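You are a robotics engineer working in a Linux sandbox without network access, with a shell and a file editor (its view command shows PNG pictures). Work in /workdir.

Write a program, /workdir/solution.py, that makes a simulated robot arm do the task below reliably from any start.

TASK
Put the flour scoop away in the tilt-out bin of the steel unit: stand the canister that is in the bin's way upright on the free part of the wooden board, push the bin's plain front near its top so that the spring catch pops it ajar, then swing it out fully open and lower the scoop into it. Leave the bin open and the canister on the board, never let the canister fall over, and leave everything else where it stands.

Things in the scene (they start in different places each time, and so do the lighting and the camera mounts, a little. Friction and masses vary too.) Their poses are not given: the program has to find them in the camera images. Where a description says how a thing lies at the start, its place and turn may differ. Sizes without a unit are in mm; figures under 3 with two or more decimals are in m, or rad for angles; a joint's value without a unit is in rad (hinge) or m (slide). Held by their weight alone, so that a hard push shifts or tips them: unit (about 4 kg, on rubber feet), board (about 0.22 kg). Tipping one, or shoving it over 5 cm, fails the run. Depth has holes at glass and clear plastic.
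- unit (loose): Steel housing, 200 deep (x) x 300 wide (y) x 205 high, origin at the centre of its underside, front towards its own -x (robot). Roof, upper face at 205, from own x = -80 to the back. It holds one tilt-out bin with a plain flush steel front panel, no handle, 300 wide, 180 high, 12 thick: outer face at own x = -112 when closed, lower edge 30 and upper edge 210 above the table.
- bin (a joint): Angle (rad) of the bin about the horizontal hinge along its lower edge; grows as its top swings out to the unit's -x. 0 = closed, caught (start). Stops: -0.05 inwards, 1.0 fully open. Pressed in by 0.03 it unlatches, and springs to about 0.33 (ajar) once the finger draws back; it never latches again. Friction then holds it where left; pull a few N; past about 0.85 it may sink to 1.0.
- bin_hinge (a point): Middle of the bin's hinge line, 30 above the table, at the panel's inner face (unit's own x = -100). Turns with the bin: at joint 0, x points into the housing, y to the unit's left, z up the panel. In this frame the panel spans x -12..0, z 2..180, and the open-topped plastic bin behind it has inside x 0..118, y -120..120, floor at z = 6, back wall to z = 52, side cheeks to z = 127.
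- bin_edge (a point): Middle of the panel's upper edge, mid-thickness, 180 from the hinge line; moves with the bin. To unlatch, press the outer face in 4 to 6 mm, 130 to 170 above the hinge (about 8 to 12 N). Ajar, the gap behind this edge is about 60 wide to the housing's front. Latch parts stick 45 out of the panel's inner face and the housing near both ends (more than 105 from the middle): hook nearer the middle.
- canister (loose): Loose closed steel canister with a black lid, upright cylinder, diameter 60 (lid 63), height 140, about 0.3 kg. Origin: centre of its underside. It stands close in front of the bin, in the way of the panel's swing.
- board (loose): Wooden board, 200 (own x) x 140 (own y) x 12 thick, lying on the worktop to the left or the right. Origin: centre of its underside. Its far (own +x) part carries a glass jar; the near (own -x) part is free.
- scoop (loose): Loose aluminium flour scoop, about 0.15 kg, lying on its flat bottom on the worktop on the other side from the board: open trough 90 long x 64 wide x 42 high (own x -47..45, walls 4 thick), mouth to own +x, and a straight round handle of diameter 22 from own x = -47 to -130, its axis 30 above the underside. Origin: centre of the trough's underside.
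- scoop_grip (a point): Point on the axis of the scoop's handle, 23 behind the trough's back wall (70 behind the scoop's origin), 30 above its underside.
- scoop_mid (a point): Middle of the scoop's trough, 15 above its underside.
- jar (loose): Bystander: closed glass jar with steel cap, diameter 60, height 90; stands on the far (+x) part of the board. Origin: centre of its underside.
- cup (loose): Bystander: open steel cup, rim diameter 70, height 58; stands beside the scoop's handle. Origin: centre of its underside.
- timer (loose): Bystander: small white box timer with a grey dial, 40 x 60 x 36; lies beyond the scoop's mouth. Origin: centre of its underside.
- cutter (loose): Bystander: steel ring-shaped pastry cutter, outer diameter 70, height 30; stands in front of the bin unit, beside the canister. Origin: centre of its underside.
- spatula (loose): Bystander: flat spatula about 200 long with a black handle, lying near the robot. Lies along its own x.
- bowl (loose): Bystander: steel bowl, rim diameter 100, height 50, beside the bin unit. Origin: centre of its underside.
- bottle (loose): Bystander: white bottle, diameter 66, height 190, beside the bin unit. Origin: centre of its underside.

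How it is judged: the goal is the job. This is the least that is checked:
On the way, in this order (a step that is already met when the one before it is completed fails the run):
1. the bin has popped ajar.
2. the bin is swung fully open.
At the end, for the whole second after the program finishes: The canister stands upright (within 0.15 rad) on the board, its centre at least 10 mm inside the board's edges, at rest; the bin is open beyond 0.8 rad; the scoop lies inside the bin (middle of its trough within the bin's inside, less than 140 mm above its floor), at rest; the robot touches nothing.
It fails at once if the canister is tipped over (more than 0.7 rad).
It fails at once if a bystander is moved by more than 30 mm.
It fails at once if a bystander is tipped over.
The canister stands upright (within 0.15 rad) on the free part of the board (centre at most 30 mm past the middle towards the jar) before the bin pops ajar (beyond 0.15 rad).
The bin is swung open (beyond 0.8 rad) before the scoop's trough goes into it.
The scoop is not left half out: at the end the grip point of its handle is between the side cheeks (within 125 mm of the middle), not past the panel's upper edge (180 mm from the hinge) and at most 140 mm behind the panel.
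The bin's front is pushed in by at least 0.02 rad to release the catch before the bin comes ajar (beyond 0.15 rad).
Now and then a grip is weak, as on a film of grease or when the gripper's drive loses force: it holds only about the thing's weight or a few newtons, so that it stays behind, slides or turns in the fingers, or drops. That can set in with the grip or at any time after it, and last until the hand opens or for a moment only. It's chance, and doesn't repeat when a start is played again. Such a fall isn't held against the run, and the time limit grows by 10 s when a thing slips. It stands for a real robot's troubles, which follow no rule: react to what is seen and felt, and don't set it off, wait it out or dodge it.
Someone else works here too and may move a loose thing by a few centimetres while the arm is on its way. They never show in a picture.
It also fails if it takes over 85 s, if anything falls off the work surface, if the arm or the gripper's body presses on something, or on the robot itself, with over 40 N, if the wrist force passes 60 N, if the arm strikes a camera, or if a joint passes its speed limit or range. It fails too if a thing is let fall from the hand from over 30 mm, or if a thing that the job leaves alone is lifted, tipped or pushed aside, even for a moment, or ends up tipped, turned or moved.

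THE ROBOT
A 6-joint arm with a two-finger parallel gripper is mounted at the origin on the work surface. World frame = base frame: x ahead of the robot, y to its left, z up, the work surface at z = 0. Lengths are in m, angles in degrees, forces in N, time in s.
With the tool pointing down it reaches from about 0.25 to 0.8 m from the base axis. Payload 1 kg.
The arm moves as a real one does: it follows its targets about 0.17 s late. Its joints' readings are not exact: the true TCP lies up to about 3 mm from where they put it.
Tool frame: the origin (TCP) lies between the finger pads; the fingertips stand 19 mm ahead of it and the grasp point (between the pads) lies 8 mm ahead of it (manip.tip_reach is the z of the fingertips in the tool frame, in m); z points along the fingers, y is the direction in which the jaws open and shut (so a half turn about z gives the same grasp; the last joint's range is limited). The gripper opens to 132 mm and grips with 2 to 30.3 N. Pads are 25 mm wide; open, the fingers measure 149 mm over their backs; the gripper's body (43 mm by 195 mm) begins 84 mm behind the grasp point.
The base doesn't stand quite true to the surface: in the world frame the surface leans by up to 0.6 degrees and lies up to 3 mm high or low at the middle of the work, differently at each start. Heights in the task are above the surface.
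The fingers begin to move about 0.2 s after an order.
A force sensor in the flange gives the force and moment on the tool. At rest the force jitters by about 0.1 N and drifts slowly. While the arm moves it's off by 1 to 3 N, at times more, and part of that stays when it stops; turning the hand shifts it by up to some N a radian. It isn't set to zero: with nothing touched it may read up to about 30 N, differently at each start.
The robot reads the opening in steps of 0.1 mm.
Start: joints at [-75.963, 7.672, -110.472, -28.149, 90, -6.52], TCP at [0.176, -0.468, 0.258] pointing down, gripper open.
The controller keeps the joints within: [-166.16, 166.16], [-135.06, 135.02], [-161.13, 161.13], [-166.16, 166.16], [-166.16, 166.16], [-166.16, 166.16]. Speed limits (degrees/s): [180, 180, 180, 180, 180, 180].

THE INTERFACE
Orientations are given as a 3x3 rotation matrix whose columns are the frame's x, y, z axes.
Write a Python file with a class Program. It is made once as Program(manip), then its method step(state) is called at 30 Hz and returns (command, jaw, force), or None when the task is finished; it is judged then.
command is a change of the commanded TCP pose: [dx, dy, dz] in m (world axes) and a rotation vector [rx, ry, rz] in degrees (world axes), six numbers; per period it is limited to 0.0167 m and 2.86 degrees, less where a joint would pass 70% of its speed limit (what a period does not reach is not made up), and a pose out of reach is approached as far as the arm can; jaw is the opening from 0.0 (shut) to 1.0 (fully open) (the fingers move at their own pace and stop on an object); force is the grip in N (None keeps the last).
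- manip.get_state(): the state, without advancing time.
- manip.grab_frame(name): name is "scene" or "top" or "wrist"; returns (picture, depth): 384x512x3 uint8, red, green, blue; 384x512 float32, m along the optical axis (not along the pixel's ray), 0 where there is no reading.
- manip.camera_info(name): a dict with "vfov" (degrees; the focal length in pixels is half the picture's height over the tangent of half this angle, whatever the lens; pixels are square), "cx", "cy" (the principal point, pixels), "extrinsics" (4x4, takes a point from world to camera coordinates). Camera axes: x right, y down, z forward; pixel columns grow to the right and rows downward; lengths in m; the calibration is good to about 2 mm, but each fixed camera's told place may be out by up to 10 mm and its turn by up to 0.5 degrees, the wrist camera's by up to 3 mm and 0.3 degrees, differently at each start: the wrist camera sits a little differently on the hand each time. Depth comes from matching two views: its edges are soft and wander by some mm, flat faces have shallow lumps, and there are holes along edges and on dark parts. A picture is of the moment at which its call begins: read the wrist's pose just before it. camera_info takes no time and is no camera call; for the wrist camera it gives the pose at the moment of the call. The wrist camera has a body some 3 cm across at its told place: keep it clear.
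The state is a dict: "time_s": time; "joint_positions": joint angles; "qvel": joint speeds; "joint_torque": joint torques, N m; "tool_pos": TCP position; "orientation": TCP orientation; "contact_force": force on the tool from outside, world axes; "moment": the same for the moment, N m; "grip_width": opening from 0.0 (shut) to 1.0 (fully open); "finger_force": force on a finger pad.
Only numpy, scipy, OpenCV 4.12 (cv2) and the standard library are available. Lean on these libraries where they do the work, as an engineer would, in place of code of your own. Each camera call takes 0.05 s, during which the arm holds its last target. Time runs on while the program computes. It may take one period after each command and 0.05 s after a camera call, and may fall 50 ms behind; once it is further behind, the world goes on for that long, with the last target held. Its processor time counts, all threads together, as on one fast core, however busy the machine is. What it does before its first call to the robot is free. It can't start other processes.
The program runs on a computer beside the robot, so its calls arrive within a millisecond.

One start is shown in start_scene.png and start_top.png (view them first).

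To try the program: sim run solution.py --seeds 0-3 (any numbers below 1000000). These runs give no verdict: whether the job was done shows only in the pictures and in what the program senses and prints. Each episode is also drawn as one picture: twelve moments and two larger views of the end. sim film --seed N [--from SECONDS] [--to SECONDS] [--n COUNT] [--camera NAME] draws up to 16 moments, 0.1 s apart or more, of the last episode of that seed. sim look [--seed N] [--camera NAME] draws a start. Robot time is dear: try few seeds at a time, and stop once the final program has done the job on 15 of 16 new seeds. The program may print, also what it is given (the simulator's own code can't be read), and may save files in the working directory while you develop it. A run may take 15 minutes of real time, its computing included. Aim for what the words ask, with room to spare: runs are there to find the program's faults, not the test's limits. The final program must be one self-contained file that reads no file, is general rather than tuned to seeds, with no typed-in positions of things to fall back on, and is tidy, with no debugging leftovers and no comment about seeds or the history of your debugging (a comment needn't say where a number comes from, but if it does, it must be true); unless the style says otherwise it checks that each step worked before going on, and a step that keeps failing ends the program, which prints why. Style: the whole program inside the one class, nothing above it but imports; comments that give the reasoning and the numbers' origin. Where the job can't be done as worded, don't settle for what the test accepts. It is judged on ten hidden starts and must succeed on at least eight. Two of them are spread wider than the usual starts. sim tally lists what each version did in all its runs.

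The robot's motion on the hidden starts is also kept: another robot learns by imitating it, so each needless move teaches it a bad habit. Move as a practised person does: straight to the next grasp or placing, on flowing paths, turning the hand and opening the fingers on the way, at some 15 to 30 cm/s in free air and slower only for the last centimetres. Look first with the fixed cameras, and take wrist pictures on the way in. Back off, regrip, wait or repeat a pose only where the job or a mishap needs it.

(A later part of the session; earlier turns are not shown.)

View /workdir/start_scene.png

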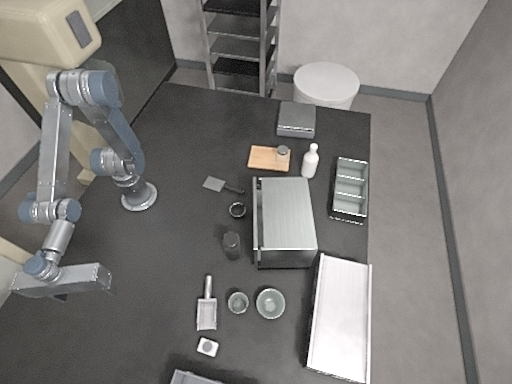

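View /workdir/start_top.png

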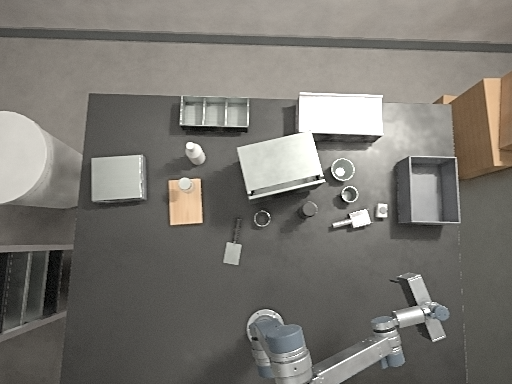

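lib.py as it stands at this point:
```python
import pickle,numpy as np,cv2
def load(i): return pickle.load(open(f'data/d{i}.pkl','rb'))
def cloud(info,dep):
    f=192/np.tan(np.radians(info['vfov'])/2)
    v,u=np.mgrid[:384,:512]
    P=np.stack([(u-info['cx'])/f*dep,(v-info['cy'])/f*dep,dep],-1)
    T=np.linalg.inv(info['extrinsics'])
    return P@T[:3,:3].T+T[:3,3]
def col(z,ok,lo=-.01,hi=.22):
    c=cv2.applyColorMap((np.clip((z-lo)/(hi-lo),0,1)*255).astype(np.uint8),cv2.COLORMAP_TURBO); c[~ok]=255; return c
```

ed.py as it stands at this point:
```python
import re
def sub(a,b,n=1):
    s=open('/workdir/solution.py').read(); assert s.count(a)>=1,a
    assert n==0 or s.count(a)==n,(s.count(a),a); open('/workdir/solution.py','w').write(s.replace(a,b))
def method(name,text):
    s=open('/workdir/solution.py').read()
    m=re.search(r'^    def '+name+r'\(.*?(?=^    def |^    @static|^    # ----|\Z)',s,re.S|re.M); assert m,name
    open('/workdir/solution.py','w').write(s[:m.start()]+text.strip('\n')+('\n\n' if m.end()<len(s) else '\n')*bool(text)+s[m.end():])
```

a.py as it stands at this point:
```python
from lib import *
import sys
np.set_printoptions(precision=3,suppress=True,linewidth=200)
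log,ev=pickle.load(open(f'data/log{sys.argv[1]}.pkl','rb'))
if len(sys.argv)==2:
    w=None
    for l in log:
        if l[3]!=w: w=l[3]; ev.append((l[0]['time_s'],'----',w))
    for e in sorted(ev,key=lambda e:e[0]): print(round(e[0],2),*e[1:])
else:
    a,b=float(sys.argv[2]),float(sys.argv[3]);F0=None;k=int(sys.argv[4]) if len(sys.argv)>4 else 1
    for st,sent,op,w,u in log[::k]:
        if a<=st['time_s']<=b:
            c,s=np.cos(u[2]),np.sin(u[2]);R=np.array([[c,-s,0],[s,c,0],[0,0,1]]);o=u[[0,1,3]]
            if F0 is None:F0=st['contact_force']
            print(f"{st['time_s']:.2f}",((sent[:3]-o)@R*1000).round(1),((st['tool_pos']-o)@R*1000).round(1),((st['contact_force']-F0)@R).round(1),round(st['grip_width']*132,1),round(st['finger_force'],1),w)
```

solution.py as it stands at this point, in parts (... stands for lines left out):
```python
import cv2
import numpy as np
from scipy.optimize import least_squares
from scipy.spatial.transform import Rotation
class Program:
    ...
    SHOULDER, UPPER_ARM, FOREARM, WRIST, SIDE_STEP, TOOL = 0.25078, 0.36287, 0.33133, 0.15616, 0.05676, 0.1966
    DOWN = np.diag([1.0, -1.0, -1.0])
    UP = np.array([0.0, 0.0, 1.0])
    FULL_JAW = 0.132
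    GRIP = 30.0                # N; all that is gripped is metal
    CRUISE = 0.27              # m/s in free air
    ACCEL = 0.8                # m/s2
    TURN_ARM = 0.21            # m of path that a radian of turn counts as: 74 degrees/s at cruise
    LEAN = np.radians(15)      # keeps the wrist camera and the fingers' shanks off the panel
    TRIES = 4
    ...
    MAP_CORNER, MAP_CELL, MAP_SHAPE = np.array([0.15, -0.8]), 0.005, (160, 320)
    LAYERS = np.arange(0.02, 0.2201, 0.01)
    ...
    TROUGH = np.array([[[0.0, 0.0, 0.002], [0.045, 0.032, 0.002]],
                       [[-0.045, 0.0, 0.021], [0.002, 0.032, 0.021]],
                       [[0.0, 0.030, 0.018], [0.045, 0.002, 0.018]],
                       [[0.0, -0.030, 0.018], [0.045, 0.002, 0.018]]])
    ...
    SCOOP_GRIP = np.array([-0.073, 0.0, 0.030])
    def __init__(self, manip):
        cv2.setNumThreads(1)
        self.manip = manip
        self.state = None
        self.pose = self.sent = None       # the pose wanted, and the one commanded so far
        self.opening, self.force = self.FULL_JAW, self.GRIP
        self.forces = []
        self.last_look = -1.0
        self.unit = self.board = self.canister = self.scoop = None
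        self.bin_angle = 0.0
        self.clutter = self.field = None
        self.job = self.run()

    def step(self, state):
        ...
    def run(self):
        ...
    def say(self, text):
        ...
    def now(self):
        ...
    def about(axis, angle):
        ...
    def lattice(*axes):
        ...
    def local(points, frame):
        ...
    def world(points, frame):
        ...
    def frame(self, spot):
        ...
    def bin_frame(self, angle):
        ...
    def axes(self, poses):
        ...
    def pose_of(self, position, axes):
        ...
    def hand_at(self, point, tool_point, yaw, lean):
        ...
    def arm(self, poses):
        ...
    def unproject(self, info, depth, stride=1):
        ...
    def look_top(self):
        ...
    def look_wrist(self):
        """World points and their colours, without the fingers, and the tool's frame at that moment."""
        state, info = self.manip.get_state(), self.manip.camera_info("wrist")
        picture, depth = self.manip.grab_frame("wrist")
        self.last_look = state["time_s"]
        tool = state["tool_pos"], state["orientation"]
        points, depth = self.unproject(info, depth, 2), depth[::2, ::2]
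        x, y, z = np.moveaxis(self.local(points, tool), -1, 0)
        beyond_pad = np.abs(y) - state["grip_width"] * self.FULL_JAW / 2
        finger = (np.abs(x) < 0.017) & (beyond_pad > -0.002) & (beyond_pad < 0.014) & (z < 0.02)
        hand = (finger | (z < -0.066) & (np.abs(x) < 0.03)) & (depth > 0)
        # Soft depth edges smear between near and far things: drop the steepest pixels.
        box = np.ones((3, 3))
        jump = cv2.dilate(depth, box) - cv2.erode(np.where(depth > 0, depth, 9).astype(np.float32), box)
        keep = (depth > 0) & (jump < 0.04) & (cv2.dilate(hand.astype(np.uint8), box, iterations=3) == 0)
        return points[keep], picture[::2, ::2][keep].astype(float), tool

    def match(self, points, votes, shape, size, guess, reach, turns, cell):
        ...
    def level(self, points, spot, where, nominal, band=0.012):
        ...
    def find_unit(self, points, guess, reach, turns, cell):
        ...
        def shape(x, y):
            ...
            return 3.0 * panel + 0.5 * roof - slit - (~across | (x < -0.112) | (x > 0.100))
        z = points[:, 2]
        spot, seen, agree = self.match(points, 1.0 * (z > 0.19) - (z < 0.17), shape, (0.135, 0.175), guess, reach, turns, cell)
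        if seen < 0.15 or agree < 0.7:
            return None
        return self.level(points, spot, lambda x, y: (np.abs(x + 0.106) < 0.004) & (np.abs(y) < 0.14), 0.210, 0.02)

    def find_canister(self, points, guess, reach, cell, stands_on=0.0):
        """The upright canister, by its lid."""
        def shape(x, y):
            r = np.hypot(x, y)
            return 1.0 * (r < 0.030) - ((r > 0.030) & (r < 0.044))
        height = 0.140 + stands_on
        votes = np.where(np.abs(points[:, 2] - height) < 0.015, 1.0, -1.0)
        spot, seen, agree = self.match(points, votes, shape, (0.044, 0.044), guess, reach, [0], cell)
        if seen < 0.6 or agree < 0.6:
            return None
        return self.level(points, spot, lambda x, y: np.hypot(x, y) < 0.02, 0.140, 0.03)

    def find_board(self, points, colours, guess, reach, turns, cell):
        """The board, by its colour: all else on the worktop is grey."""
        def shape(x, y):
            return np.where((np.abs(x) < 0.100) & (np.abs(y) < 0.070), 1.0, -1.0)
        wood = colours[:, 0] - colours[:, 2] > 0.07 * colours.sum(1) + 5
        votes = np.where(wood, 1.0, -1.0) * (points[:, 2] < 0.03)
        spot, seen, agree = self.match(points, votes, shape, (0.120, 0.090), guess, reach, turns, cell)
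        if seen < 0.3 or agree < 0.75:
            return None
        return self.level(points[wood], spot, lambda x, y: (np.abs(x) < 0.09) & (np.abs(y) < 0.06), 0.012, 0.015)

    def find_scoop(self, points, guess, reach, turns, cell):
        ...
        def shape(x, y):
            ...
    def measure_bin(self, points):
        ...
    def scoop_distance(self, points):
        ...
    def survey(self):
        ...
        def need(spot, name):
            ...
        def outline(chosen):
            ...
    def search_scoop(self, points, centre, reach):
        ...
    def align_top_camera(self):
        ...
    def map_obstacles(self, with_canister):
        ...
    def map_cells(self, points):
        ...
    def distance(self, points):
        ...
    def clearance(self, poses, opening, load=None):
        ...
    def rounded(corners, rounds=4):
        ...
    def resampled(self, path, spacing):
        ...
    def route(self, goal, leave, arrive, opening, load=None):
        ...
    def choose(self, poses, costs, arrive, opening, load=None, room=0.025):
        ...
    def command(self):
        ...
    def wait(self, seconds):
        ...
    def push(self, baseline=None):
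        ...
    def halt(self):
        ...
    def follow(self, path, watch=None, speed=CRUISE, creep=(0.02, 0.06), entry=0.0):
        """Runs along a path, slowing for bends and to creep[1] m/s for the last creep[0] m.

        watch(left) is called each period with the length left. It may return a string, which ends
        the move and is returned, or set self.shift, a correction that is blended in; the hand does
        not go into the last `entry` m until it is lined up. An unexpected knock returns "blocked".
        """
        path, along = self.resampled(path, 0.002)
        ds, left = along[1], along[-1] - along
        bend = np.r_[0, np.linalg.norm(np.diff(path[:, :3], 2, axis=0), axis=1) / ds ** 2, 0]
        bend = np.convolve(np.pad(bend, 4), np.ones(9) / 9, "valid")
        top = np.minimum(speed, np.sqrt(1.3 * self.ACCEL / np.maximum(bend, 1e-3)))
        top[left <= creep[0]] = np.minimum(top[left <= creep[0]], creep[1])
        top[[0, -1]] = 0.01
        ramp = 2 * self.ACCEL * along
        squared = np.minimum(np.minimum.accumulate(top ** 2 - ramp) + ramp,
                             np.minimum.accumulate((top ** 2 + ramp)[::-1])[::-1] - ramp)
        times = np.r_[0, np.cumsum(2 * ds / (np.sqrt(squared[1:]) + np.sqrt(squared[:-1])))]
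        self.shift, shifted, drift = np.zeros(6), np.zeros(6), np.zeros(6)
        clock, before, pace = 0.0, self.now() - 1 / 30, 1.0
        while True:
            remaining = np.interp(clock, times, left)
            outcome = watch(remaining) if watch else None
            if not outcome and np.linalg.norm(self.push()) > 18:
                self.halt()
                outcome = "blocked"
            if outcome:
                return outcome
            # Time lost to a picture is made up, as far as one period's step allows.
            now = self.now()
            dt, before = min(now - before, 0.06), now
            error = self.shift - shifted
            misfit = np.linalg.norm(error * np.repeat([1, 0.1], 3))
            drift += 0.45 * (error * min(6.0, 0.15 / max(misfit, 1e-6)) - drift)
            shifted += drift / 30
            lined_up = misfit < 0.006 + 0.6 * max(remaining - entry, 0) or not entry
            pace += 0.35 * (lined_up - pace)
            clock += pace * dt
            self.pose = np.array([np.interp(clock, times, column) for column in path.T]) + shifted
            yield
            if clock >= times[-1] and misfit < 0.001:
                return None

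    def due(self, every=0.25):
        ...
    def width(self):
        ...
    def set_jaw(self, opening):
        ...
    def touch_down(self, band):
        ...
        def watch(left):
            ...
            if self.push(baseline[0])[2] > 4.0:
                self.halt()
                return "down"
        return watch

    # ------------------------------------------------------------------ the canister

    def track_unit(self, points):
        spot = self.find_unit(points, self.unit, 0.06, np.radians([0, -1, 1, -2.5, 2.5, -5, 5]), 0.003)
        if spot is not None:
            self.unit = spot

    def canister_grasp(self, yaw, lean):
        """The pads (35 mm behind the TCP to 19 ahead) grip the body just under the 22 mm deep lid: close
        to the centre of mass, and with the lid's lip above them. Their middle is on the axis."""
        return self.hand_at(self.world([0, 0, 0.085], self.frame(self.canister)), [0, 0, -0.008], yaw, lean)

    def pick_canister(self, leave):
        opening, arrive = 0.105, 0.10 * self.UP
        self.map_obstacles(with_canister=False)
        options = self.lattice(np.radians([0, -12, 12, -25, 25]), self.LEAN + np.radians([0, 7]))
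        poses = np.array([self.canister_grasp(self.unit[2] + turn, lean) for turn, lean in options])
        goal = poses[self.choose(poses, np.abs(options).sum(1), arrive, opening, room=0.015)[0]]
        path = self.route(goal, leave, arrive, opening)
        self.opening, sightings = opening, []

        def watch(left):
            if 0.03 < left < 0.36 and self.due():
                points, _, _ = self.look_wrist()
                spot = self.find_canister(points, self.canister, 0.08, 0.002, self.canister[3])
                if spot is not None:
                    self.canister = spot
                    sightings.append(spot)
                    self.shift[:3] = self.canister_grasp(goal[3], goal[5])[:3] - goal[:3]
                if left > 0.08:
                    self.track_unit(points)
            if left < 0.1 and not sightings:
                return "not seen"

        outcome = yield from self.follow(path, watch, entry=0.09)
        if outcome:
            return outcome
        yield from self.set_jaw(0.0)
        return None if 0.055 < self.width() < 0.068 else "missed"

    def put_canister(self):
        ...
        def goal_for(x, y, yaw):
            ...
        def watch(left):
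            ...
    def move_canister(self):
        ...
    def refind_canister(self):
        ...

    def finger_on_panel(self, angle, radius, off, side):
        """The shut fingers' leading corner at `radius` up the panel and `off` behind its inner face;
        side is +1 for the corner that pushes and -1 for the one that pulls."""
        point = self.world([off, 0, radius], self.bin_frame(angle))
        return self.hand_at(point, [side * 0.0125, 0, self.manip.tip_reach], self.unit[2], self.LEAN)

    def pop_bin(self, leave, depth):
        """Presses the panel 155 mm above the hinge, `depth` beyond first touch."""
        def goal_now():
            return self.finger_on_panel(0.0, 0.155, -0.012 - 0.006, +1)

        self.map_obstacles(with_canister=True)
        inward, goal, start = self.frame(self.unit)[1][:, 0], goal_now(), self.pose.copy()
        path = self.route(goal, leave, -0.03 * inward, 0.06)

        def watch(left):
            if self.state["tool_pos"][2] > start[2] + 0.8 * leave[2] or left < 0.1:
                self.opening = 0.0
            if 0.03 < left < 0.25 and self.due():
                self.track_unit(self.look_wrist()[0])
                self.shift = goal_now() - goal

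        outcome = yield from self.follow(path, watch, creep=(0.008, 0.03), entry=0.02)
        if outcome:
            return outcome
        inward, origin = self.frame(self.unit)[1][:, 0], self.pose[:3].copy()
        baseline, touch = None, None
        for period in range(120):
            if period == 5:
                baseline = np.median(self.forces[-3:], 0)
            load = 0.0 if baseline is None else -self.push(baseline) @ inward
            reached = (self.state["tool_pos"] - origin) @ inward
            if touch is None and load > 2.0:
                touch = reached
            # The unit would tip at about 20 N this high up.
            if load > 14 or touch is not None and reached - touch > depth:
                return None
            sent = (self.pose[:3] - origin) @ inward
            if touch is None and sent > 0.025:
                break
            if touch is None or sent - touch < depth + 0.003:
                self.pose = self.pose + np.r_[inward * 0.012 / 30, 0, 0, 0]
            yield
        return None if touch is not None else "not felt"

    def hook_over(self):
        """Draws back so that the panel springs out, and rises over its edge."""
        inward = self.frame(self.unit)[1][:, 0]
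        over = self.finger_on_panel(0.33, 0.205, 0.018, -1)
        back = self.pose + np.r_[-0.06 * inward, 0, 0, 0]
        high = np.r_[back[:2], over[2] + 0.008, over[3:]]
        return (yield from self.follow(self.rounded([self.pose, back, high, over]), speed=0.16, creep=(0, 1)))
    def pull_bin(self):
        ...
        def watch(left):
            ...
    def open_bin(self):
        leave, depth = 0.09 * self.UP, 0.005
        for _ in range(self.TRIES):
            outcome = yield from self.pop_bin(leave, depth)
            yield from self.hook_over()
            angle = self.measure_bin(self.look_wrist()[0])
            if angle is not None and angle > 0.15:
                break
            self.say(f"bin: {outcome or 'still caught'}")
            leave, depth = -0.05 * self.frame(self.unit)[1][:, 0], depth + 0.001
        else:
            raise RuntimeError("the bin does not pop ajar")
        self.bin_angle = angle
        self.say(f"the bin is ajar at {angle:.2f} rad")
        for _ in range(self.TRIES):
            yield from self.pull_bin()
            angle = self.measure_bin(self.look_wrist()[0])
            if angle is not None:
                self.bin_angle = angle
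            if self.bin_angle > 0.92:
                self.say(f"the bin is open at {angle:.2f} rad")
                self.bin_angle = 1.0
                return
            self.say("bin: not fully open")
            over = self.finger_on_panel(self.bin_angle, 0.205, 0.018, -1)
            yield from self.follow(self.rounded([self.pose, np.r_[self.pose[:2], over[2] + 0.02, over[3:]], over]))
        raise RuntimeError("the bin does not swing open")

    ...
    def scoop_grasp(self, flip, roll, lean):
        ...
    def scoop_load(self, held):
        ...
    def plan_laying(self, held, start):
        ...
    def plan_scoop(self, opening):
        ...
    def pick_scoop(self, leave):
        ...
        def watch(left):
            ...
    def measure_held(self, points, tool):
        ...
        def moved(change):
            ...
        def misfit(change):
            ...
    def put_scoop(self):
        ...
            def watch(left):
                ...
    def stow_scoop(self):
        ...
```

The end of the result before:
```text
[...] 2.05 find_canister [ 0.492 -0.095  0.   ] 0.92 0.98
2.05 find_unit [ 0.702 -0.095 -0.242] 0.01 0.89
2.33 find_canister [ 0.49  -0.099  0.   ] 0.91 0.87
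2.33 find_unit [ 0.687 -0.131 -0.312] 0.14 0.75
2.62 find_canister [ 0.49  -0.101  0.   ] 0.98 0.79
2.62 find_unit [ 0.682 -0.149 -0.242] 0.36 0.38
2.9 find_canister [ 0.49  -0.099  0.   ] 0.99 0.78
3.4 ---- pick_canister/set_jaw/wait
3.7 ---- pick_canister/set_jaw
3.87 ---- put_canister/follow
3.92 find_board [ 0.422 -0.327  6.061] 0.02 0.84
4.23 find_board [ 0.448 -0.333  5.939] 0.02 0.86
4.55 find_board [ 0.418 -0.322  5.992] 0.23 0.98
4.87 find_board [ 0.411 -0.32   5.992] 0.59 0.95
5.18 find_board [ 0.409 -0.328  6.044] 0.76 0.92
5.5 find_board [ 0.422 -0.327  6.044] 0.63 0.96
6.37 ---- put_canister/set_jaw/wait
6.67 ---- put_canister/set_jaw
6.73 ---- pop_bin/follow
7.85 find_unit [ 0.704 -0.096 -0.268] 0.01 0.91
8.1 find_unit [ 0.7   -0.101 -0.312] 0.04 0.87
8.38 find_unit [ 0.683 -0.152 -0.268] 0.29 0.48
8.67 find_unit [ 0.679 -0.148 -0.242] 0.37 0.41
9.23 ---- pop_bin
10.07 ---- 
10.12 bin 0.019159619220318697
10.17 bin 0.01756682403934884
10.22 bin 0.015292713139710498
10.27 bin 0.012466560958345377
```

```bash
cd /workdir; python3 a.py 2 5.7 10.4
cat > w.py <<'E'
from lib import *
import sys
fr=[f for f in pickle.load(open(f'data/fr{sys.argv[1]}.pkl','rb')) if float(sys.argv[2])<=f[1]['time_s']<=float(sys.argv[3])]
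fr=[fr[i] for i in np.unique(np.linspace(0,len(fr)-1,min(len(fr),12)).round().astype(int))]
r=[]
for c,st,info,im,dep in fr:
    I=np.hstack([im[...,::-1],col(cloud(info,dep)[...,2],dep>0)]);cv2.putText(I,f"{st['time_s']:.2f}",(5,25),0,.9,(0,255,255),2);r.append(cv2.resize(I,None,fx=.62,fy=.62,interpolation=cv2.INTER_AREA))
while len(r)%3:r.append(r[0]*0)
cv2.imwrite('o.png',np.vstack([np.hstack(r[i:i+3]) for i in range(0,len(r),3)]))
E
python3 w.py 2 2 9
```

View /workdir/o.png

```text
5.70 [-267.1 -287.7   94. ] [-275.3 -286.3  102.3] [0. 0. 0.] 59.7 29.9 put_canister/follow
5.73 [-266.4 -287.5   91.9] [-274.4 -287.   100.4] [-0.1 -1.  -0.4] 59.7 29.9 put_canister/follow
5.77 [-265.8 -287.3   90.2] [-273.2 -287.8   99. ] [-0.7 -1.5  0.6] 59.7 29.9 put_canister/follow
5.80 [-265.4 -287.2   89. ] [-271.9 -288.4   97.9] [-0.9 -0.6 -0.1] 59.7 29.9 put_canister/follow
5.83 [-265.1 -287.1   88.2] [-270.5 -288.8   96.7] [-0.8 -0.3  0.4] 59.7 29.9 put_canister/follow
5.87 [-264.9 -287.    87.5] [-269.2 -288.8   95.3] [-0.8 -2.2  0. ] 59.7 29.9 put_canister/follow
5.90 [-264.8 -287.    86.9] [-268.1 -288.6   93.8] [-1.  -0.5 -0. ] 59.7 29.9 put_canister/follow
5.93 [-264.7 -287.    86.2] [-267.3 -288.3   92.3] [-1.2 -1.6 -0.8] 59.7 29.9 put_canister/follow
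5.97 [-264.7 -286.9   85.6] [-266.7 -287.9   90.8] [-1.4  0.  -0.3] 59.7 29.9 put_canister/follow
6.00 [-264.7 -286.9   84.9] [-266.3 -287.7   89.6] [-0.8 -0.5 -0.7] 59.7 29.9 put_canister/follow
6.03 [-264.6 -286.9   84.3] [-266.  -287.4   88.6] [-1.3  0.2  0. ] 59.7 29.9 put_canister/follow
6.07 [-264.6 -286.9   83.6] [-265.6 -287.3   87.8] [-1.3 -0.3  0. ] 59.7 29.9 put_canister/follow
6.10 [-264.7 -286.9   82.9] [-265.4 -287.2   87.1] [-0.9  0.2 -0.6] 59.7 29.9 put_canister/follow
6.13 [-264.7 -286.9   82.3] [-265.1 -287.2   86.5] [-0.7 -0.5 -0.3] 59.7 29.9 put_canister/follow
6.17 [-264.7 -286.9   81.6] [-264.9 -287.2   86. ] [-0.6 -0.4  0. ] 59.7 29.9 put_canister/follow
6.20 [-264.7 -286.9   80.9] [-264.8 -287.2   85.3] [ 0.1  0.  -0.4] 59.7 29.9 put_canister/follow
6.23 [-264.7 -286.9   80.3] [-264.7 -287.2   84.7] [-0.1 -0.6 -0.2] 59.7 29.9 put_canister/follow
6.27 [-264.7 -286.9   79.8] [-264.7 -287.2   84.1] [ 0.3 -1.5 -0.3] 59.7 29.9 put_canister/follow
6.30 [-264.7 -286.9   79.3] [-264.7 -287.2   83.4] [ 0.8 -1.1 -0.7] 59.7 29.9 put_canister/follow
6.33 [-264.7 -286.9   78.8] [-264.5 -287.2   83. ] [-1.6  0.3  5.3] 59.7 29.9 put_canister/follow
6.37 [-264.1 -287.5   83. ] [-264.1 -287.5   83. ] [-2.5  1.3  7.4] 59.7 30.0 put_canister/set_jaw/wait
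6.40 [-264.1 -287.5   83. ] [-263.7 -287.8   82.9] [-3.5  0.9 11.1] 59.7 30.0 put_canister/set_jaw/wait
6.43 [-264.1 -287.5   83. ] [-263.3 -288.    83. ] [-3.   1.5 12.4] 59.7 30.0 put_canister/set_jaw/wait
6.47 [-264.1 -287.5   83. ] [-263.2 -288.2   83. ] [-2.6  1.1  7.4] 59.7 30.0 put_canister/set_jaw/wait
6.50 [-264.1 -287.5   83. ] [-263.1 -288.2   83. ] [-2.8  0.1  7.4] 59.7 30.0 put_canister/set_jaw/wait
6.53 [-264.1 -287.5   83. ] [-263.1 -288.3   83. ] [-2.4  0.2 10.8] 59.7 30.0 put_canister/set_jaw/wait
6.57 [-264.1 -287.5   83. ] [-263.  -288.3   82.9] [-4.3  1.1 12.2] 59.7 30.0 put_canister/set_jaw/wait
6.60 [-264.1 -287.5   83. ] [-263.2 -288.2   82.5] [-2.  -1.4  2.4] 62.5 0.0 put_canister/set_jaw/wait
6.63 [-264.1 -287.5   83. ] [-263.5 -288.1   82.1] [-1.6 -1.   3.4] 67.9 0.0 put_canister/set_jaw/wait
6.67 [-264.1 -287.5   83. ] [-263.7 -287.9   81.8] [-1.2 -0.8  3.3] 74.6 0.0 put_canister/set_jaw
6.70 [-264.1 -287.5   83. ] [-263.8 -287.8   81.8] [-0.5 -0.3  3.1] 79.9 0.0 put_canister/set_jaw
6.73 [-264.1 -287.5   84.1] [-263.8 -287.8   81.9] [-0.5 -0.3  3.2] 82.5 0.0 pop_bin/follow
6.77 [-264.1 -287.5   85.5] [-263.7 -287.9   82.1] [0.2 0.1 2.9] 83.8 0.0 pop_bin/follow
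6.80 [-264.1 -287.5   88. ] [-263.7 -287.9   82.4] [ 0.2 -0.1  2.9] 84.4 0.0 pop_bin/follow
6.83 [-264.1 -287.5   91.4] [-263.7 -287.9   82.8] [-0.3 -0.3  3.6] 84.7 0.0 pop_bin/follow
6.87 [-264.1 -287.5   95.8] [-263.7 -287.8   83.3] [-0.2 -0.1  3.7] 84.9 0.0 pop_bin/follow
6.90 [-264.1 -287.5  101. ] [-263.8 -287.8   84.2] [-0.8 -0.4  2.8] 84.9 0.0 pop_bin/follow
6.93 [-264.1 -287.5  107.1] [-263.8 -287.8   85.7] [-0.6 -0.3  3.3] 85.0 0.0 pop_bin/follow
6.97 [-264.1 -287.5  114.1] [-263.8 -287.8   87.9] [-0.3 -0.7  2.5] 85.0 0.0 pop_bin/follow
7.00 [-264.1 -287.5  122. ] [-263.8 -287.8   90.9] [ 0.2 -0.8  2.5] 85.0 0.0 pop_bin/follow
7.03 [-264.1 -287.5  130.7] [-263.9 -287.8   94.7] [-1.2  0.3  2.4] 85.0 0.0 pop_bin/follow
7.07 [-264.1 -287.5  139.7] [-264.  -287.7   99.2] [-1.  -0.5  2. ] 85.0 0.0 pop_bin/follow
7.10 [-264.1 -287.5  148.7] [-264.3 -287.5  104.4] [-0.7 -0.2  3.1] 85.0 0.0 pop_bin/follow
7.13 [-264.1 -287.5  157.4] [-264.6 -287.2  110.2] [1.2 0.3 2.6] 85.0 0.0 pop_bin/follow
7.17 [-264.1 -287.5  165.3] [-264.9 -287.1  117. ] [ 0.1 -0.2  2.7] 85.0 0.0 pop_bin/follow
7.20 [-264.1 -287.5  172.3] [-264.9 -287.   124.5] [-0.7 -0.7  2.2] 85.0 0.0 pop_bin/follow
7.23 [-264.1 -287.5  178.4] [-264.7 -287.2  132.8] [-1.1 -1.   3.4] 85.0 0.0 pop_bin/follow
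7.27 [-264.1 -287.5  183.6] [-264.4 -287.4  141.3] [-0.4 -1.8  5.1] 85.0 0.0 pop_bin/follow
7.30 [-263.9 -287.   187.9] [-264.1 -287.6  149.8] [ 0.4 -0.5  4.2] 85.0 0.0 pop_bin/follow
7.33 [-263.3 -284.6  191.1] [-263.9 -287.8  157.9] [-1.5  0.2  1.8] 85.0 0.0 pop_bin/follow
7.37 [-262.4 -281.2  193.2] [-263.7 -287.9  165.5] [-1.5 -0.   3.6] 85.0 0.0 pop_bin/follow
7.40 [-261.3 -276.9  194.9] [-263.5 -287.9  172.3] [-1.3 -0.5  3.4] 85.0 0.0 pop_bin/follow
7.43 [-259.9 -271.5  196.2] [-263.3 -287.5  178.2] [-0.5 -2.   4.3] 85.0 0.0 pop_bin/follow
7.47 [-258.3 -265.3  197.1] [-263.  -286.5  183.3] [-0.5 -1.2  3.5] 85.0 0.0 pop_bin/follow
7.50 [-256.5 -258.1  197.8] [-262.6 -284.7  187.4] [-0.4 -1.2  3.2] 85.0 0.0 pop_bin/follow
7.53 [-254.4 -250.   198.2] [-261.9 -282.   190.6] [-0.1 -2.1  3.9] 85.0 0.0 pop_bin/follow
7.57 [-252.2 -241.3  198.3] [-261.  -278.4  193.1] [-1.3 -0.9  3.8] 82.2 0.0 pop_bin/follow
7.60 [-249.9 -232.6  198.4] [-259.3 -274.1  195.5] [-0.5 -1.7  4. ] 76.8 0.0 pop_bin/follow
7.63 [-247.7 -223.9  198.4] [-257.2 -269.   197.6] [-0.5 -1.8  3.1] 70.1 0.0 pop_bin/follow
7.67 [-245.4 -215.2  198.5] [-255.  -263.   199.3] [ 0.3 -0.9  4.1] 62.6 0.0 pop_bin/follow
7.70 [-243.2 -206.5  198.6] [-253.1 -255.9  200. ] [-0.4 -0.7  2.9] 54.9 0.0 pop_bin/follow
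7.73 [-240.9 -197.8  198.6] [-251.3 -248.1  200.2] [-1.4 -1.3  2.8] 46.9 0.0 pop_bin/follow
7.77 [-238.7 -189.1  198.7] [-249.5 -239.9  200.1] [-3.  -0.8  2.5] 39.0 0.0 pop_bin/follow
7.80 [-234.7 -173.6  198.8] [-247.5 -231.5  200.1] [-1.8 -1.4  4.2] 30.8 0.0 pop_bin/follow
7.88 [-232.4 -164.7  198.9] [-242.2 -210.6  200.2] [-1.3 -2.1  3.8] 10.6 0.0 pop_bin/follow
7.92 [-230.2 -155.9  198.9] [-240.5 -203.6  200.3] [-1.  -1.7  3.6] 5.3 0.0 pop_bin/follow
7.95 [-227.9 -147.2  199. ] [-238.7 -196.5  200.4] [-2.2 -2.4  3.1] 2.6 0.0 pop_bin/follow
7.98 [-225.7 -138.5  199.1] [-236.7 -188.9  200.5] [-1.6 -1.2  4.5] 1.2 0.0 pop_bin/follow
8.02 [-223.4 -129.8  199.1] [-234.6 -180.8  200.7] [-0.9 -1.3  4.4] 0.7 0.0 pop_bin/follow
8.05 [-219.4 -114.3  199.3] [-232.3 -172.4  201.1] [-1.1 -0.   4.6] 0.4 0.0 pop_bin/follow
8.13 [-217.1 -105.4  199.3] [-227.4 -151.2  202. ] [-0.6  0.3  3.9] 0.4 0.0 pop_bin/follow
8.17 [-214.9  -96.7  199.4] [-226.  -144.   202.3] [ 0.2 -2.4  3.3] 0.4 0.0 pop_bin/follow
8.20 [-212.6  -88.   199.5] [-224.7 -136.8  202.2] [-0.4 -1.6  3.9] 0.4 0.0 pop_bin/follow
8.23 [-210.4  -79.2  199.5] [-223.3 -129.   201.9] [-1.7 -1.1  4. ] 0.4 0.0 pop_bin/follow
8.27 [-208.2  -70.5  199.6] [-221.6 -120.8  201.7] [-2.  -1.5  2.5] 0.4 0.0 pop_bin/follow
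8.30 [-205.9  -61.8  199.7] [-219.6 -112.4  201.6] [-1.7  0.2  3.1] 0.4 0.0 pop_bin/follow
8.33 [-201.9  -46.3  199.8] [-217.3 -103.9  201.7] [-0.7 -0.9  3.9] 0.4 0.0 pop_bin/follow
8.42 [-199.6  -37.4  199.8] [-211.7  -82.8  202.1] [ 1.2 -0.9  2.9] 0.4 0.0 pop_bin/follow
8.45 [-197.1  -29.1  199.9] [-209.9  -75.8  202.2] [ 1.2 -2.3  2.6] 0.4 0.0 pop_bin/follow
8.48 [-194.5  -21.6  200. ] [-208.   -68.8  202.4] [ 0.9 -2.2  3.1] 0.4 0.0 pop_bin/follow
8.52 [-191.8  -15.2  200. ] [-206.   -61.2  202.6] [-1.  -2.4  3.6] 0.4 0.0 pop_bin/follow
8.55 [-189.1   -9.8  200. ] [-203.6  -53.2  203. ] [ 0.1 -0.2  2.4] 0.4 0.0 pop_bin/follow
8.58 [-186.2   -5.5  200.1] [-201.2  -45.1  203.2] [-0.1 -1.5  1.1] 0.4 0.0 pop_bin/follow
8.62 [-179.9   -0.4  200.1] [-198.8  -37.2  203.3] [-1.4 -1.9  1.3] 0.4 0.0 pop_bin/follow
8.70 [-174.9    0.   200.1] [-192.7  -20.   203.5] [-0.1 -0.1  2.7] 0.4 0.0 pop_bin/follow
8.73 [-169.1    0.   200.1] [-190.5  -15.   203.6] [ 1.  -0.3  1.3] 0.4 0.0 pop_bin/follow
8.77 [-162.6    0.   200.1] [-188.2  -10.9  203.5] [-1.5 -0.7  2.5] 0.4 0.0 pop_bin/follow
8.80 [-156.8    0.   200.1] [-185.4   -7.5  203.4] [-0.7 -0.7  4.4] 0.4 0.0 pop_bin/follow
8.83 [-151.8    0.   200.1] [-181.7   -5.   203.3] [-2.1 -1.2  4.1] 0.4 0.0 pop_bin/follow
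8.87 [-147.8   -0.   200.1] [-177.4   -3.1  203.3] [-1.6 -0.   4.1] 0.4 0.0 pop_bin/follow
8.90 [-144.6    0.   200.1] [-172.4   -1.8  203.4] [-0.8  0.3  3.4] 0.4 0.0 pop_bin/follow
8.93 [-142.5    0.   200.1] [-167.1   -1.   203.6] [-1.5  0.5  2.6] 0.4 0.0 pop_bin/follow
8.97 [-140.9    0.   200.1] [-161.9   -0.6  203.7] [-1.2 -0.7  2.7] 0.4 0.0 pop_bin/follow
9.00 [-139.9    0.   200.1] [-157.1   -0.3  203.7] [-2.2 -0.8  3.5] 0.4 0.0 pop_bin/follow
9.03 [-138.9    0.   200.1] [-152.9   -0.1  203.8] [-1.7 -0.4  2.3] 0.4 0.0 pop_bin/follow
9.07 [-137.9    0.   200.1] [-149.4   -0.   203.7] [-0.4 -0.8  3.1] 0.4 0.0 pop_bin/follow
9.10 [-137.     0.   200.1] [-146.6    0.   203.6] [-0.7 -0.5  3.8] 0.4 0.0 pop_bin/follow
9.13 [-136.3    0.   200.1] [-144.4    0.   203.4] [-0.7 -1.9  2.4] 0.4 0.0 pop_bin/follow
9.17 [-135.6    0.   200.1] [-142.6    0.   203. ] [-0.4 -2.   2.8] 0.4 0.0 pop_bin/follow
9.20 [-135.     0.   200.1] [-141.2    0.1  202.7] [-0.9 -0.2  2.2] 0.4 0.0 pop_bin/follow
9.23 [-134.6    0.   200.1] [-140.     0.1  202.3] [-0.7 -0.1  2.8] 0.4 0.0 pop_bin
9.27 [-134.2    0.   200.1] [-138.9    0.1  202. ] [-0.6 -0.6  2.8] 0.4 0.0 pop_bin
9.30 [-133.8    0.   200.1] [-137.9    0.1  201.8] [-1.7 -0.8  3.7] 0.4 0.6 pop_bin
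9.33 [-133.4    0.   200.1] [-137.1    0.1  201.6] [-9.2 -0.8  9.4] 0.4 4.3 pop_bin
9.37 [-133.     0.   200.1] [-136.5    0.1  201.6] [-10.6  -0.1  10.4] 0.4 4.7 pop_bin
9.40 [-132.6    0.   200.1] [-135.9    0.1  201.7] [-10.7  -0.6  10.2] 0.4 4.7 pop_bin
9.43 [-132.2    0.   200.1] [-135.4    0.1  201.7] [-10.3  -0.2  10.5] 0.4 4.7 pop_bin
9.47 [-131.8    0.   200.1] [-134.9    0.1  201.7] [-10.4  -1.   10.1] 0.4 4.7 pop_bin
9.50 [-131.4    0.   200.1] [-134.5    0.1  201.8] [-10.4  -1.4   9.8] 0.4 4.7 pop_bin
9.53 [-131.     0.   200.1] [-134.     0.   201.8] [-10.6  -2.   10.3] 0.4 4.7 pop_bin
9.57 [-130.6    0.   200.1] [-133.6    0.   201.8] [-10.6  -1.5  10.4] 0.4 4.7 pop_bin
9.60 [-130.2    0.   200.1] [-133.1    0.   201.8] [-10.6  -1.9  10. ] 0.4 4.8 pop_bin
9.63 [-129.8    0.   200.1] [-132.7    0.   201.9] [-9.8 -1.5 10.1] 0.4 4.4 pop_bin
9.67 [-129.4    0.   200.1] [-132.3    0.   201.9] [-10.   -0.9  10.3] 0.4 4.6 pop_bin
9.70 [-129.     0.   200.1] [-131.9   -0.   201.9] [-9.9 -1.6 10.3] 0.4 4.6 pop_bin
9.73 [-128.6    0.   200.1] [-131.4    0.   201.9] [-10.   -2.    9.8] 0.4 4.6 pop_bin
9.77 [-128.2    0.   200.1] [-131.     0.   201.9] [-9.9 -1.3  9.9] 0.4 4.6 pop_bin
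9.80 [-127.8    0.   200.1] [-130.6   -0.   201.9] [-10.1  -1.7   9.9] 0.4 4.6 pop_bin
9.83 [-127.4    0.   200.1] [-130.2    0.   201.9] [-10.1  -1.4   9.8] 0.4 4.6 pop_bin
9.87 [-127.     0.   200.1] [-129.8   -0.   201.9] [-10.3  -1.4   9.7] 0.4 4.6 pop_bin
9.90 [-126.6    0.   200.1] [-129.4   -0.   202. ] [-10.2  -1.9   9.3] 0.4 4.6 pop_bin
9.93 [-126.2    0.   200.1] [-129.   -0.  202.] [-10.2  -2.4   9.1] 0.4 4.6 pop_bin
9.97 [-125.8    0.   200.1] [-128.7   -0.   201.9] [-14.7  -2.5  12.3] 0.4 6.9 pop_bin
10.00 [-125.4    0.   200.1] [-128.4   -0.   201.9] [-20.3  -2.2  16.2] 0.4 9.8 pop_bin
10.03 [-125.     0.   200.1] [-128.3   -0.   201.9] [-24.4  -2.   18.9] 0.4 11.8 pop_bin
10.07 [-125.     0.   200.1] [-128.2   -0.   201.9] [-27.5  -2.6  20.2] 0.4 13.5
```

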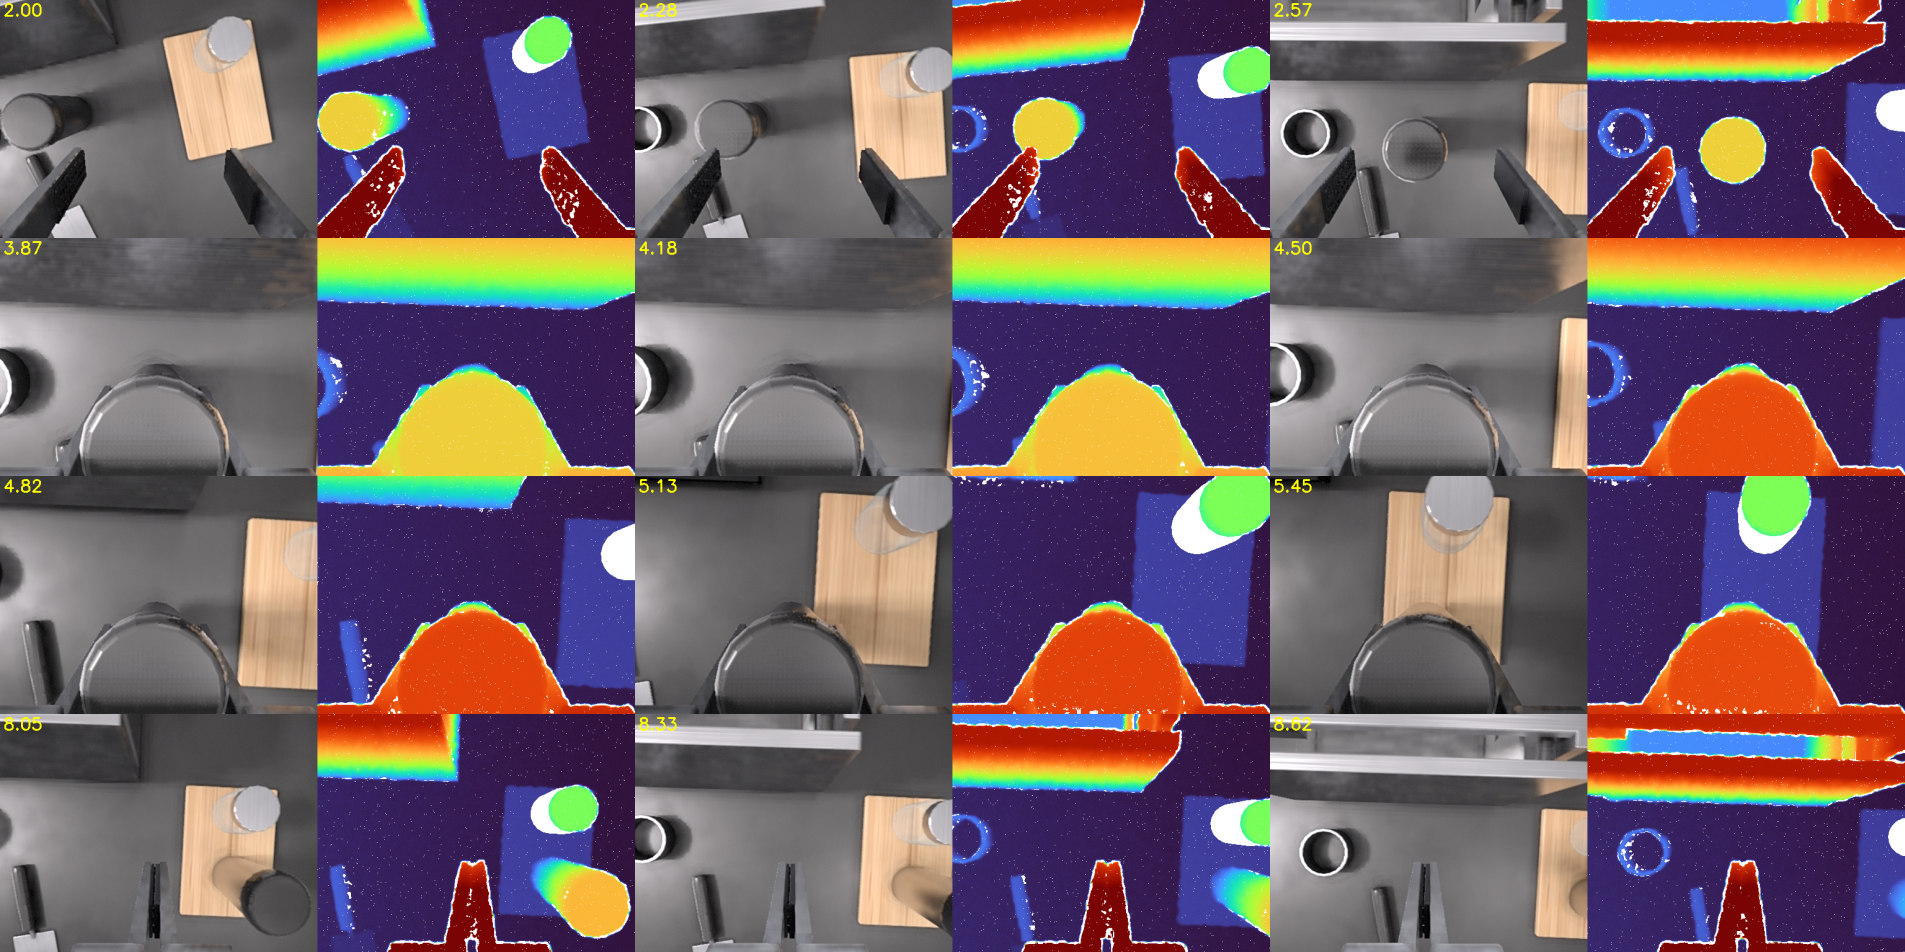

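```bash
cd /workdir; cat > rp.py <<'E'
from lib import *
from solution import Program
np.set_printoptions(precision=4,suppress=True,linewidth=200)
class M:
    tip_reach=.019
    def get_state(s): return s.f[1]
    def camera_info(s,n): return s.f[2]
    def grab_frame(s,n): return s.f[3:]
class P(Program):
    def match(s,*a):
        r=super().match(*a); s.last=r; return r
def frames(i,a,b): return [f for f in pickle.load(open(f'data/fr{i}.pkl','rb')) if a<=f[1]['time_s']<=b and f[0]=='wrist']
m=M();p=P(m)
def look(f): m.f=f; return p.look_wrist()
E
cat > t3.py <<'E'
from rp import *
u=np.array([0.702,-0.095,-0.225,0]);ims=[]
for f in frames(2,2.2,2.6)+frames(2,8.3,8.7):
    pts=look(f)[0];L=p.local(pts,p.frame(u));I=np.full((400,900,3),255,np.uint8)
    k=(abs(L[:,1])<.2)&(L[:,0]>-.2)&(L[:,0]<0);L=L[k];o=np.argsort(L[:,2]);L=L[o]
    I[np.clip((-L[:,0]*2000).astype(int),0,399),(300-L[:,1]*1490).astype(int)]=col(L[:,2:3],np.ones((len(L),1),bool))[:,0]
    k=abs(L[:,1])<.1;I[np.clip((-L[k,0]*2000).astype(int),0,399),np.clip((600+(L[k,2]-.07)*2000).astype(int),600,899)]=0
    ims.append(I)
cv2.imwrite('o.png',np.vstack([np.hstack(ims[:2]),np.hstack(ims[2:])]))
E
python3 t3.py
```

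View /workdir/o.png

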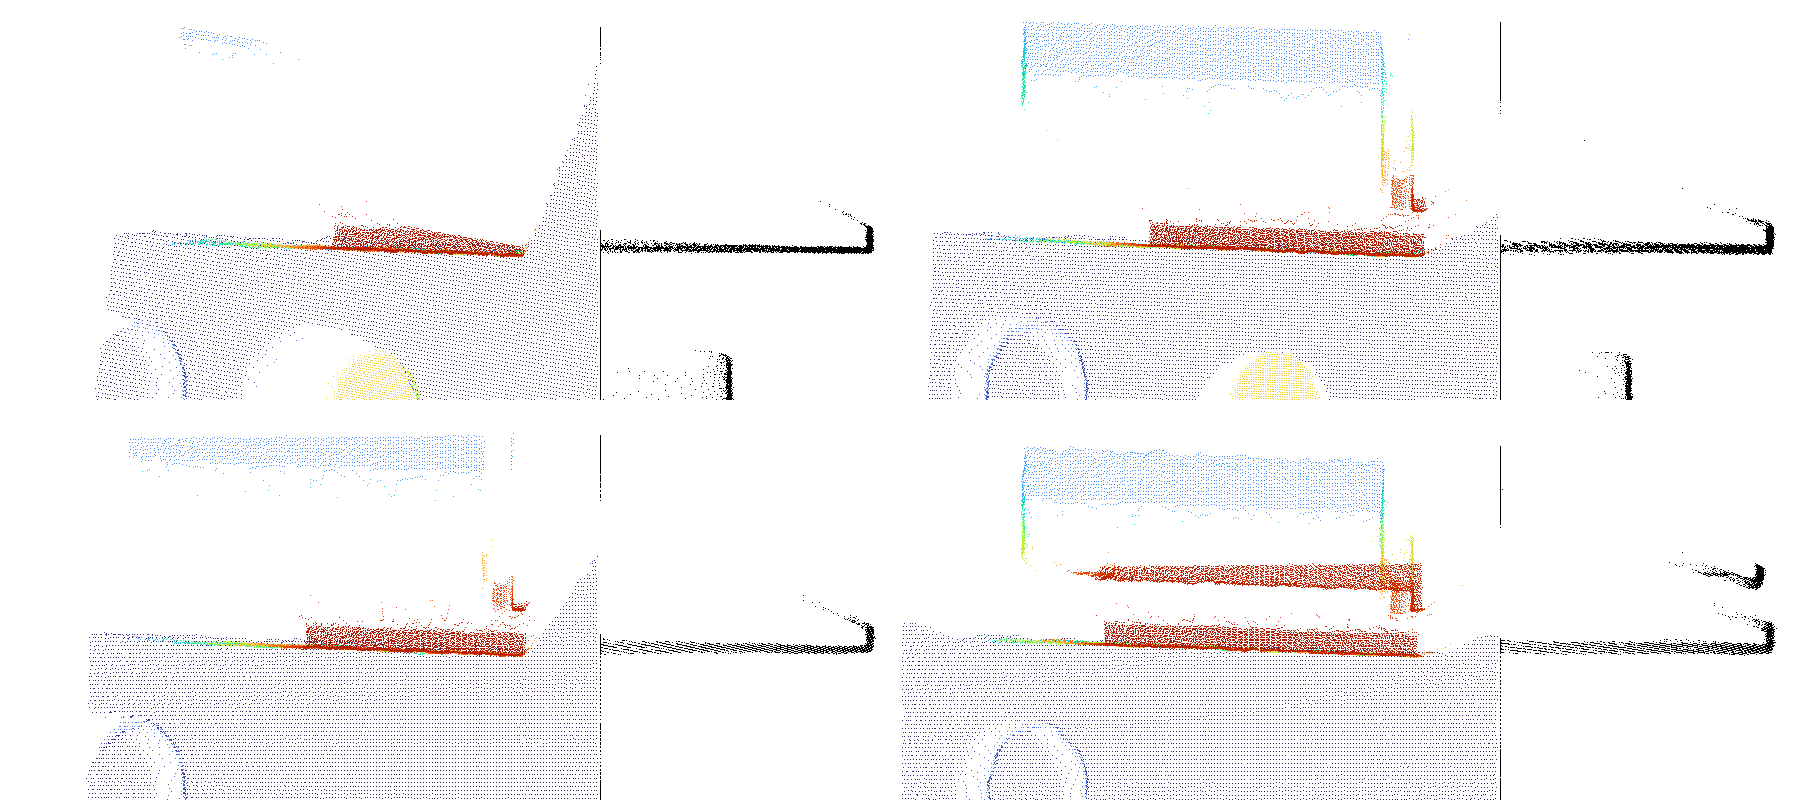

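```bash
cd /workdir; cat > e2.py <<'E'
from ed import *
method('track_unit','')
sub('''    def find_canister(''','''    def track_unit(self, points):
        """Corrects the closed unit's spot from a wrist picture of the panel's upper part."""
        x, y, z = self.local(points, self.frame(self.unit)).T
        high = (np.abs(x + 0.112) < 0.06) & (z > 0.165) & (z < 0.23)
        xh, strip = x[high], np.rint(y[high] / 0.01)
        front = [(np.percentile(xh[strip == k], 20), 0.01 * k) for k in range(-12, 13) if (strip == k).sum() > 15]
        if len(front) < 10:
            return
        dx, dy, x0, y0 = cv2.fitLine(np.float32(front), cv2.DIST_L1, 0, 1e-4, 1e-4).ravel()
        behind = x - x0 - (y - y0) * dx / dy
        edge = high & (behind > 0.003) & (behind < 0.010)
        if edge.sum() < 100 or abs(dx / dy) > 0.25:
            return
        top = np.median(z[edge])
        span = y[edge & (np.abs(z - top) < 0.005) & (np.abs(y) < 0.21)]
        if abs(top - 0.210) > 0.015 or len(span) < 100:
            return
        # An end of the edge tells where the middle is, unless it is only the picture's border.
        middles = [end - 0.150 * side for side, end in ((-1, span.min()), (1, span.max()))
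                   if self.in_view(self.world([x0 + (end - y0) * dx / dy + 0.012, end + 0.012 * side, top], self.frame(self.unit)))]
        middle = np.mean(middles) if middles and abs(np.mean(middles)) < 0.06 else 0.0
        face = self.world([x0 + (middle - y0) * dx / dy, middle, top - 0.210], self.frame(self.unit))
        yaw = self.unit[2] - np.arctan(dx / dy)
        self.unit = np.insert(face + self.about("z", yaw) @ [0.112, 0, 0], 2, yaw)
        self.unit_centred |= middle != 0.0

    def in_view(self, point):
        """Whether a point lay inside the last wrist picture."""
        x, y, z = self.wrist_info["extrinsics"][:3] @ np.r_[point, 1]
        half_height = z * np.tan(np.radians(self.wrist_info["vfov"]) / 2)
        return abs(y) < 0.96 * half_height and abs(x) < 0.96 * half_height * 4 / 3

    def find_canister(''')
sub('''self.last_look = state["time_s"]''','''self.last_look, self.wrist_info = state["time_s"], info''')
sub('''        self.bin_angle = 0.0
''','''        self.bin_angle, self.unit_centred = 0.0, False
''')
sub('''        height = 0.140 + stands_on
        votes = np.where(np.abs(points[:, 2] - height) < 0.015, 1.0, -1.0)
''','''        over = points[:, 2] - stands_on - 0.140
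        votes = 1.0 * (np.abs(over) < 0.016) - (over > 0.02) - (over < -0.11)       # its own side abstains
''')
sub("np.where(wood, 1.0, -1.0) * (points[:, 2] < 0.03)","np.where(wood, 1.0, -1.0) * (points[:, 2] < 0.025)")
method('pop_bin','''
    def pop_bin(self, leave, depth):
        """Presses the panel 155 mm above the hinge, `depth` beyond first touch."""
        beyond = 0.012                                                 # how far past the seen face to feel for it

        def goal_now():
            return self.finger_on_panel(0.0, 0.155, -0.012 + beyond, +1)

        def inward():
            return self.frame(self.unit)[1][:, 0]

        self.map_obstacles(with_canister=True)
        goal, start, baseline = goal_now(), self.pose.copy(), None
        path = self.route(goal, leave, -(beyond + 0.04) * inward(), 0.06)

        def watch(left):
            nonlocal baseline
            if self.state["tool_pos"][2] > start[2] + 0.8 * leave[2] or left < 0.1:
                self.opening = 0.0
            if beyond + 0.02 < left < 0.25 and self.due():
                self.track_unit(self.look_wrist()[0])
                self.shift = goal_now() - goal
            if left > beyond + 0.002:
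                baseline = np.median(self.forces[-6:], 0)
            elif (baseline - self.state["contact_force"]) @ inward() > 4.0:     # the catch's spring is preloaded
                return "touch"

        outcome = yield from self.follow(path, watch, creep=(beyond + 0.007, 0.02), entry=beyond + 0.01)
        if outcome != "touch":
            return outcome or "not felt"
        touch = self.state["tool_pos"] @ inward()
        for _ in range(30):
            load = -self.push(baseline) @ inward()
            # The unit would tip at about 20 N this high up.
            if load > 15 or self.state["tool_pos"] @ inward() > touch + depth:
                break
            to_go = touch + depth + 0.0012 - self.pose[:3] @ inward()           # the arm gives about 1 mm
            self.pose = self.pose + np.r_[inward() * np.clip(to_go, -0.002, 0.02 / 30), 0, 0, 0]
            yield
        return None
''')
sub("leave, depth = 0.09 * self.UP, 0.005","leave, depth = 0.09 * self.UP, 0.0057")
sub('''            if not outcome and np.linalg.norm(self.push()) > 18:''','''            # Backing out of a contact is never a knock.
            if not outcome and clock > 0.4 and np.linalg.norm(self.push()) > 18:''')
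E
python3 e2.py; cat > t3.py <<'E'
from rp import *
p.unit=np.array([0.702,-0.095,-0.225,0]);p.canister=np.array([.49,-.103,0,0]);p.board=np.array([.416,-.319,5.94,0])
for f in frames(2,1.5,9):
    pts,c,_=look(f);p.track_unit(pts)
    print(round(f[1]['time_s'],2),p.unit,p.unit_centred,p.find_canister(pts,p.canister,.08,.002),round(p.last[2],2),p.find_board(pts,c,p.board,.07,np.radians([0,-3,3,-7,7]),.004),round(p.last[1],2))
E
python3 t3.py
```

```text
1.72 [ 0.702 -0.095 -0.225  0.   ] False None 0.93 [ 0.4072 -0.3205  5.9924 -0.0078] 0.86
2.0 [ 0.702 -0.095 -0.225  0.   ] False [ 0.492  -0.097   0.     -0.0051] 0.89 [ 0.411  -0.3217  5.9924 -0.0081] 0.83
2.28 [ 0.6899 -0.0951 -0.2503 -0.0053] False [ 0.49   -0.099   0.     -0.0053] 0.88 [ 0.4149 -0.3228  5.9924 -0.0083] 0.74
2.57 [ 0.6897 -0.0955 -0.2536 -0.0053] False [ 0.492  -0.099   0.     -0.0055] 0.78 [ 0.4196 -0.3029  5.8178 -0.0082] 0.59
2.85 [ 0.6897 -0.0952 -0.2512 -0.0051] False [ 0.492  -0.097   0.     -0.0054] 0.77 [ 0.4173 -0.3152  5.94   -0.008 ] 0.37
3.87 [ 0.6897 -0.0952 -0.2512 -0.0051] False [ 0.494 -0.099  0.    -0.005] 0.96 None 0.01
4.18 [ 0.6897 -0.0952 -0.2512 -0.0051] False [ 0.494  -0.099   0.      0.0015] 0.96 None 0.02
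4.5 [ 0.6897 -0.0952 -0.2512 -0.0051] False None 0.84 None 0.23
4.82 [ 0.6897 -0.0952 -0.2512 -0.0051] False None 0.77 [ 0.4122 -0.3179  5.9924 -0.0077] 0.59
5.13 [ 0.6897 -0.0952 -0.2512 -0.0051] False None 0.71 [ 0.4103 -0.3259  6.0622 -0.0077] 0.76
5.45 [ 0.6897 -0.0952 -0.2512 -0.0051] False None 0.7 [ 0.4221 -0.3286  6.0622 -0.0074] 0.63
7.8 [ 0.6897 -0.0952 -0.2512 -0.0051] False None 0.38 [ 0.4149 -0.3228  5.9924 -0.0077] 0.59
8.05 [ 0.6897 -0.0952 -0.2512 -0.0051] False None 0.29 [ 0.411  -0.3217  5.9924 -0.0079] 0.61
8.33 [ 0.6897 -0.0967 -0.251  -0.0053] True None 0.82 [ 0.4122 -0.3179  5.9924 -0.008 ] 0.62
8.62 [ 0.6896 -0.0966 -0.2507 -0.0052] True None 0.83 [ 0.4083 -0.3167  5.9924 -0.008 ] 0.48
```

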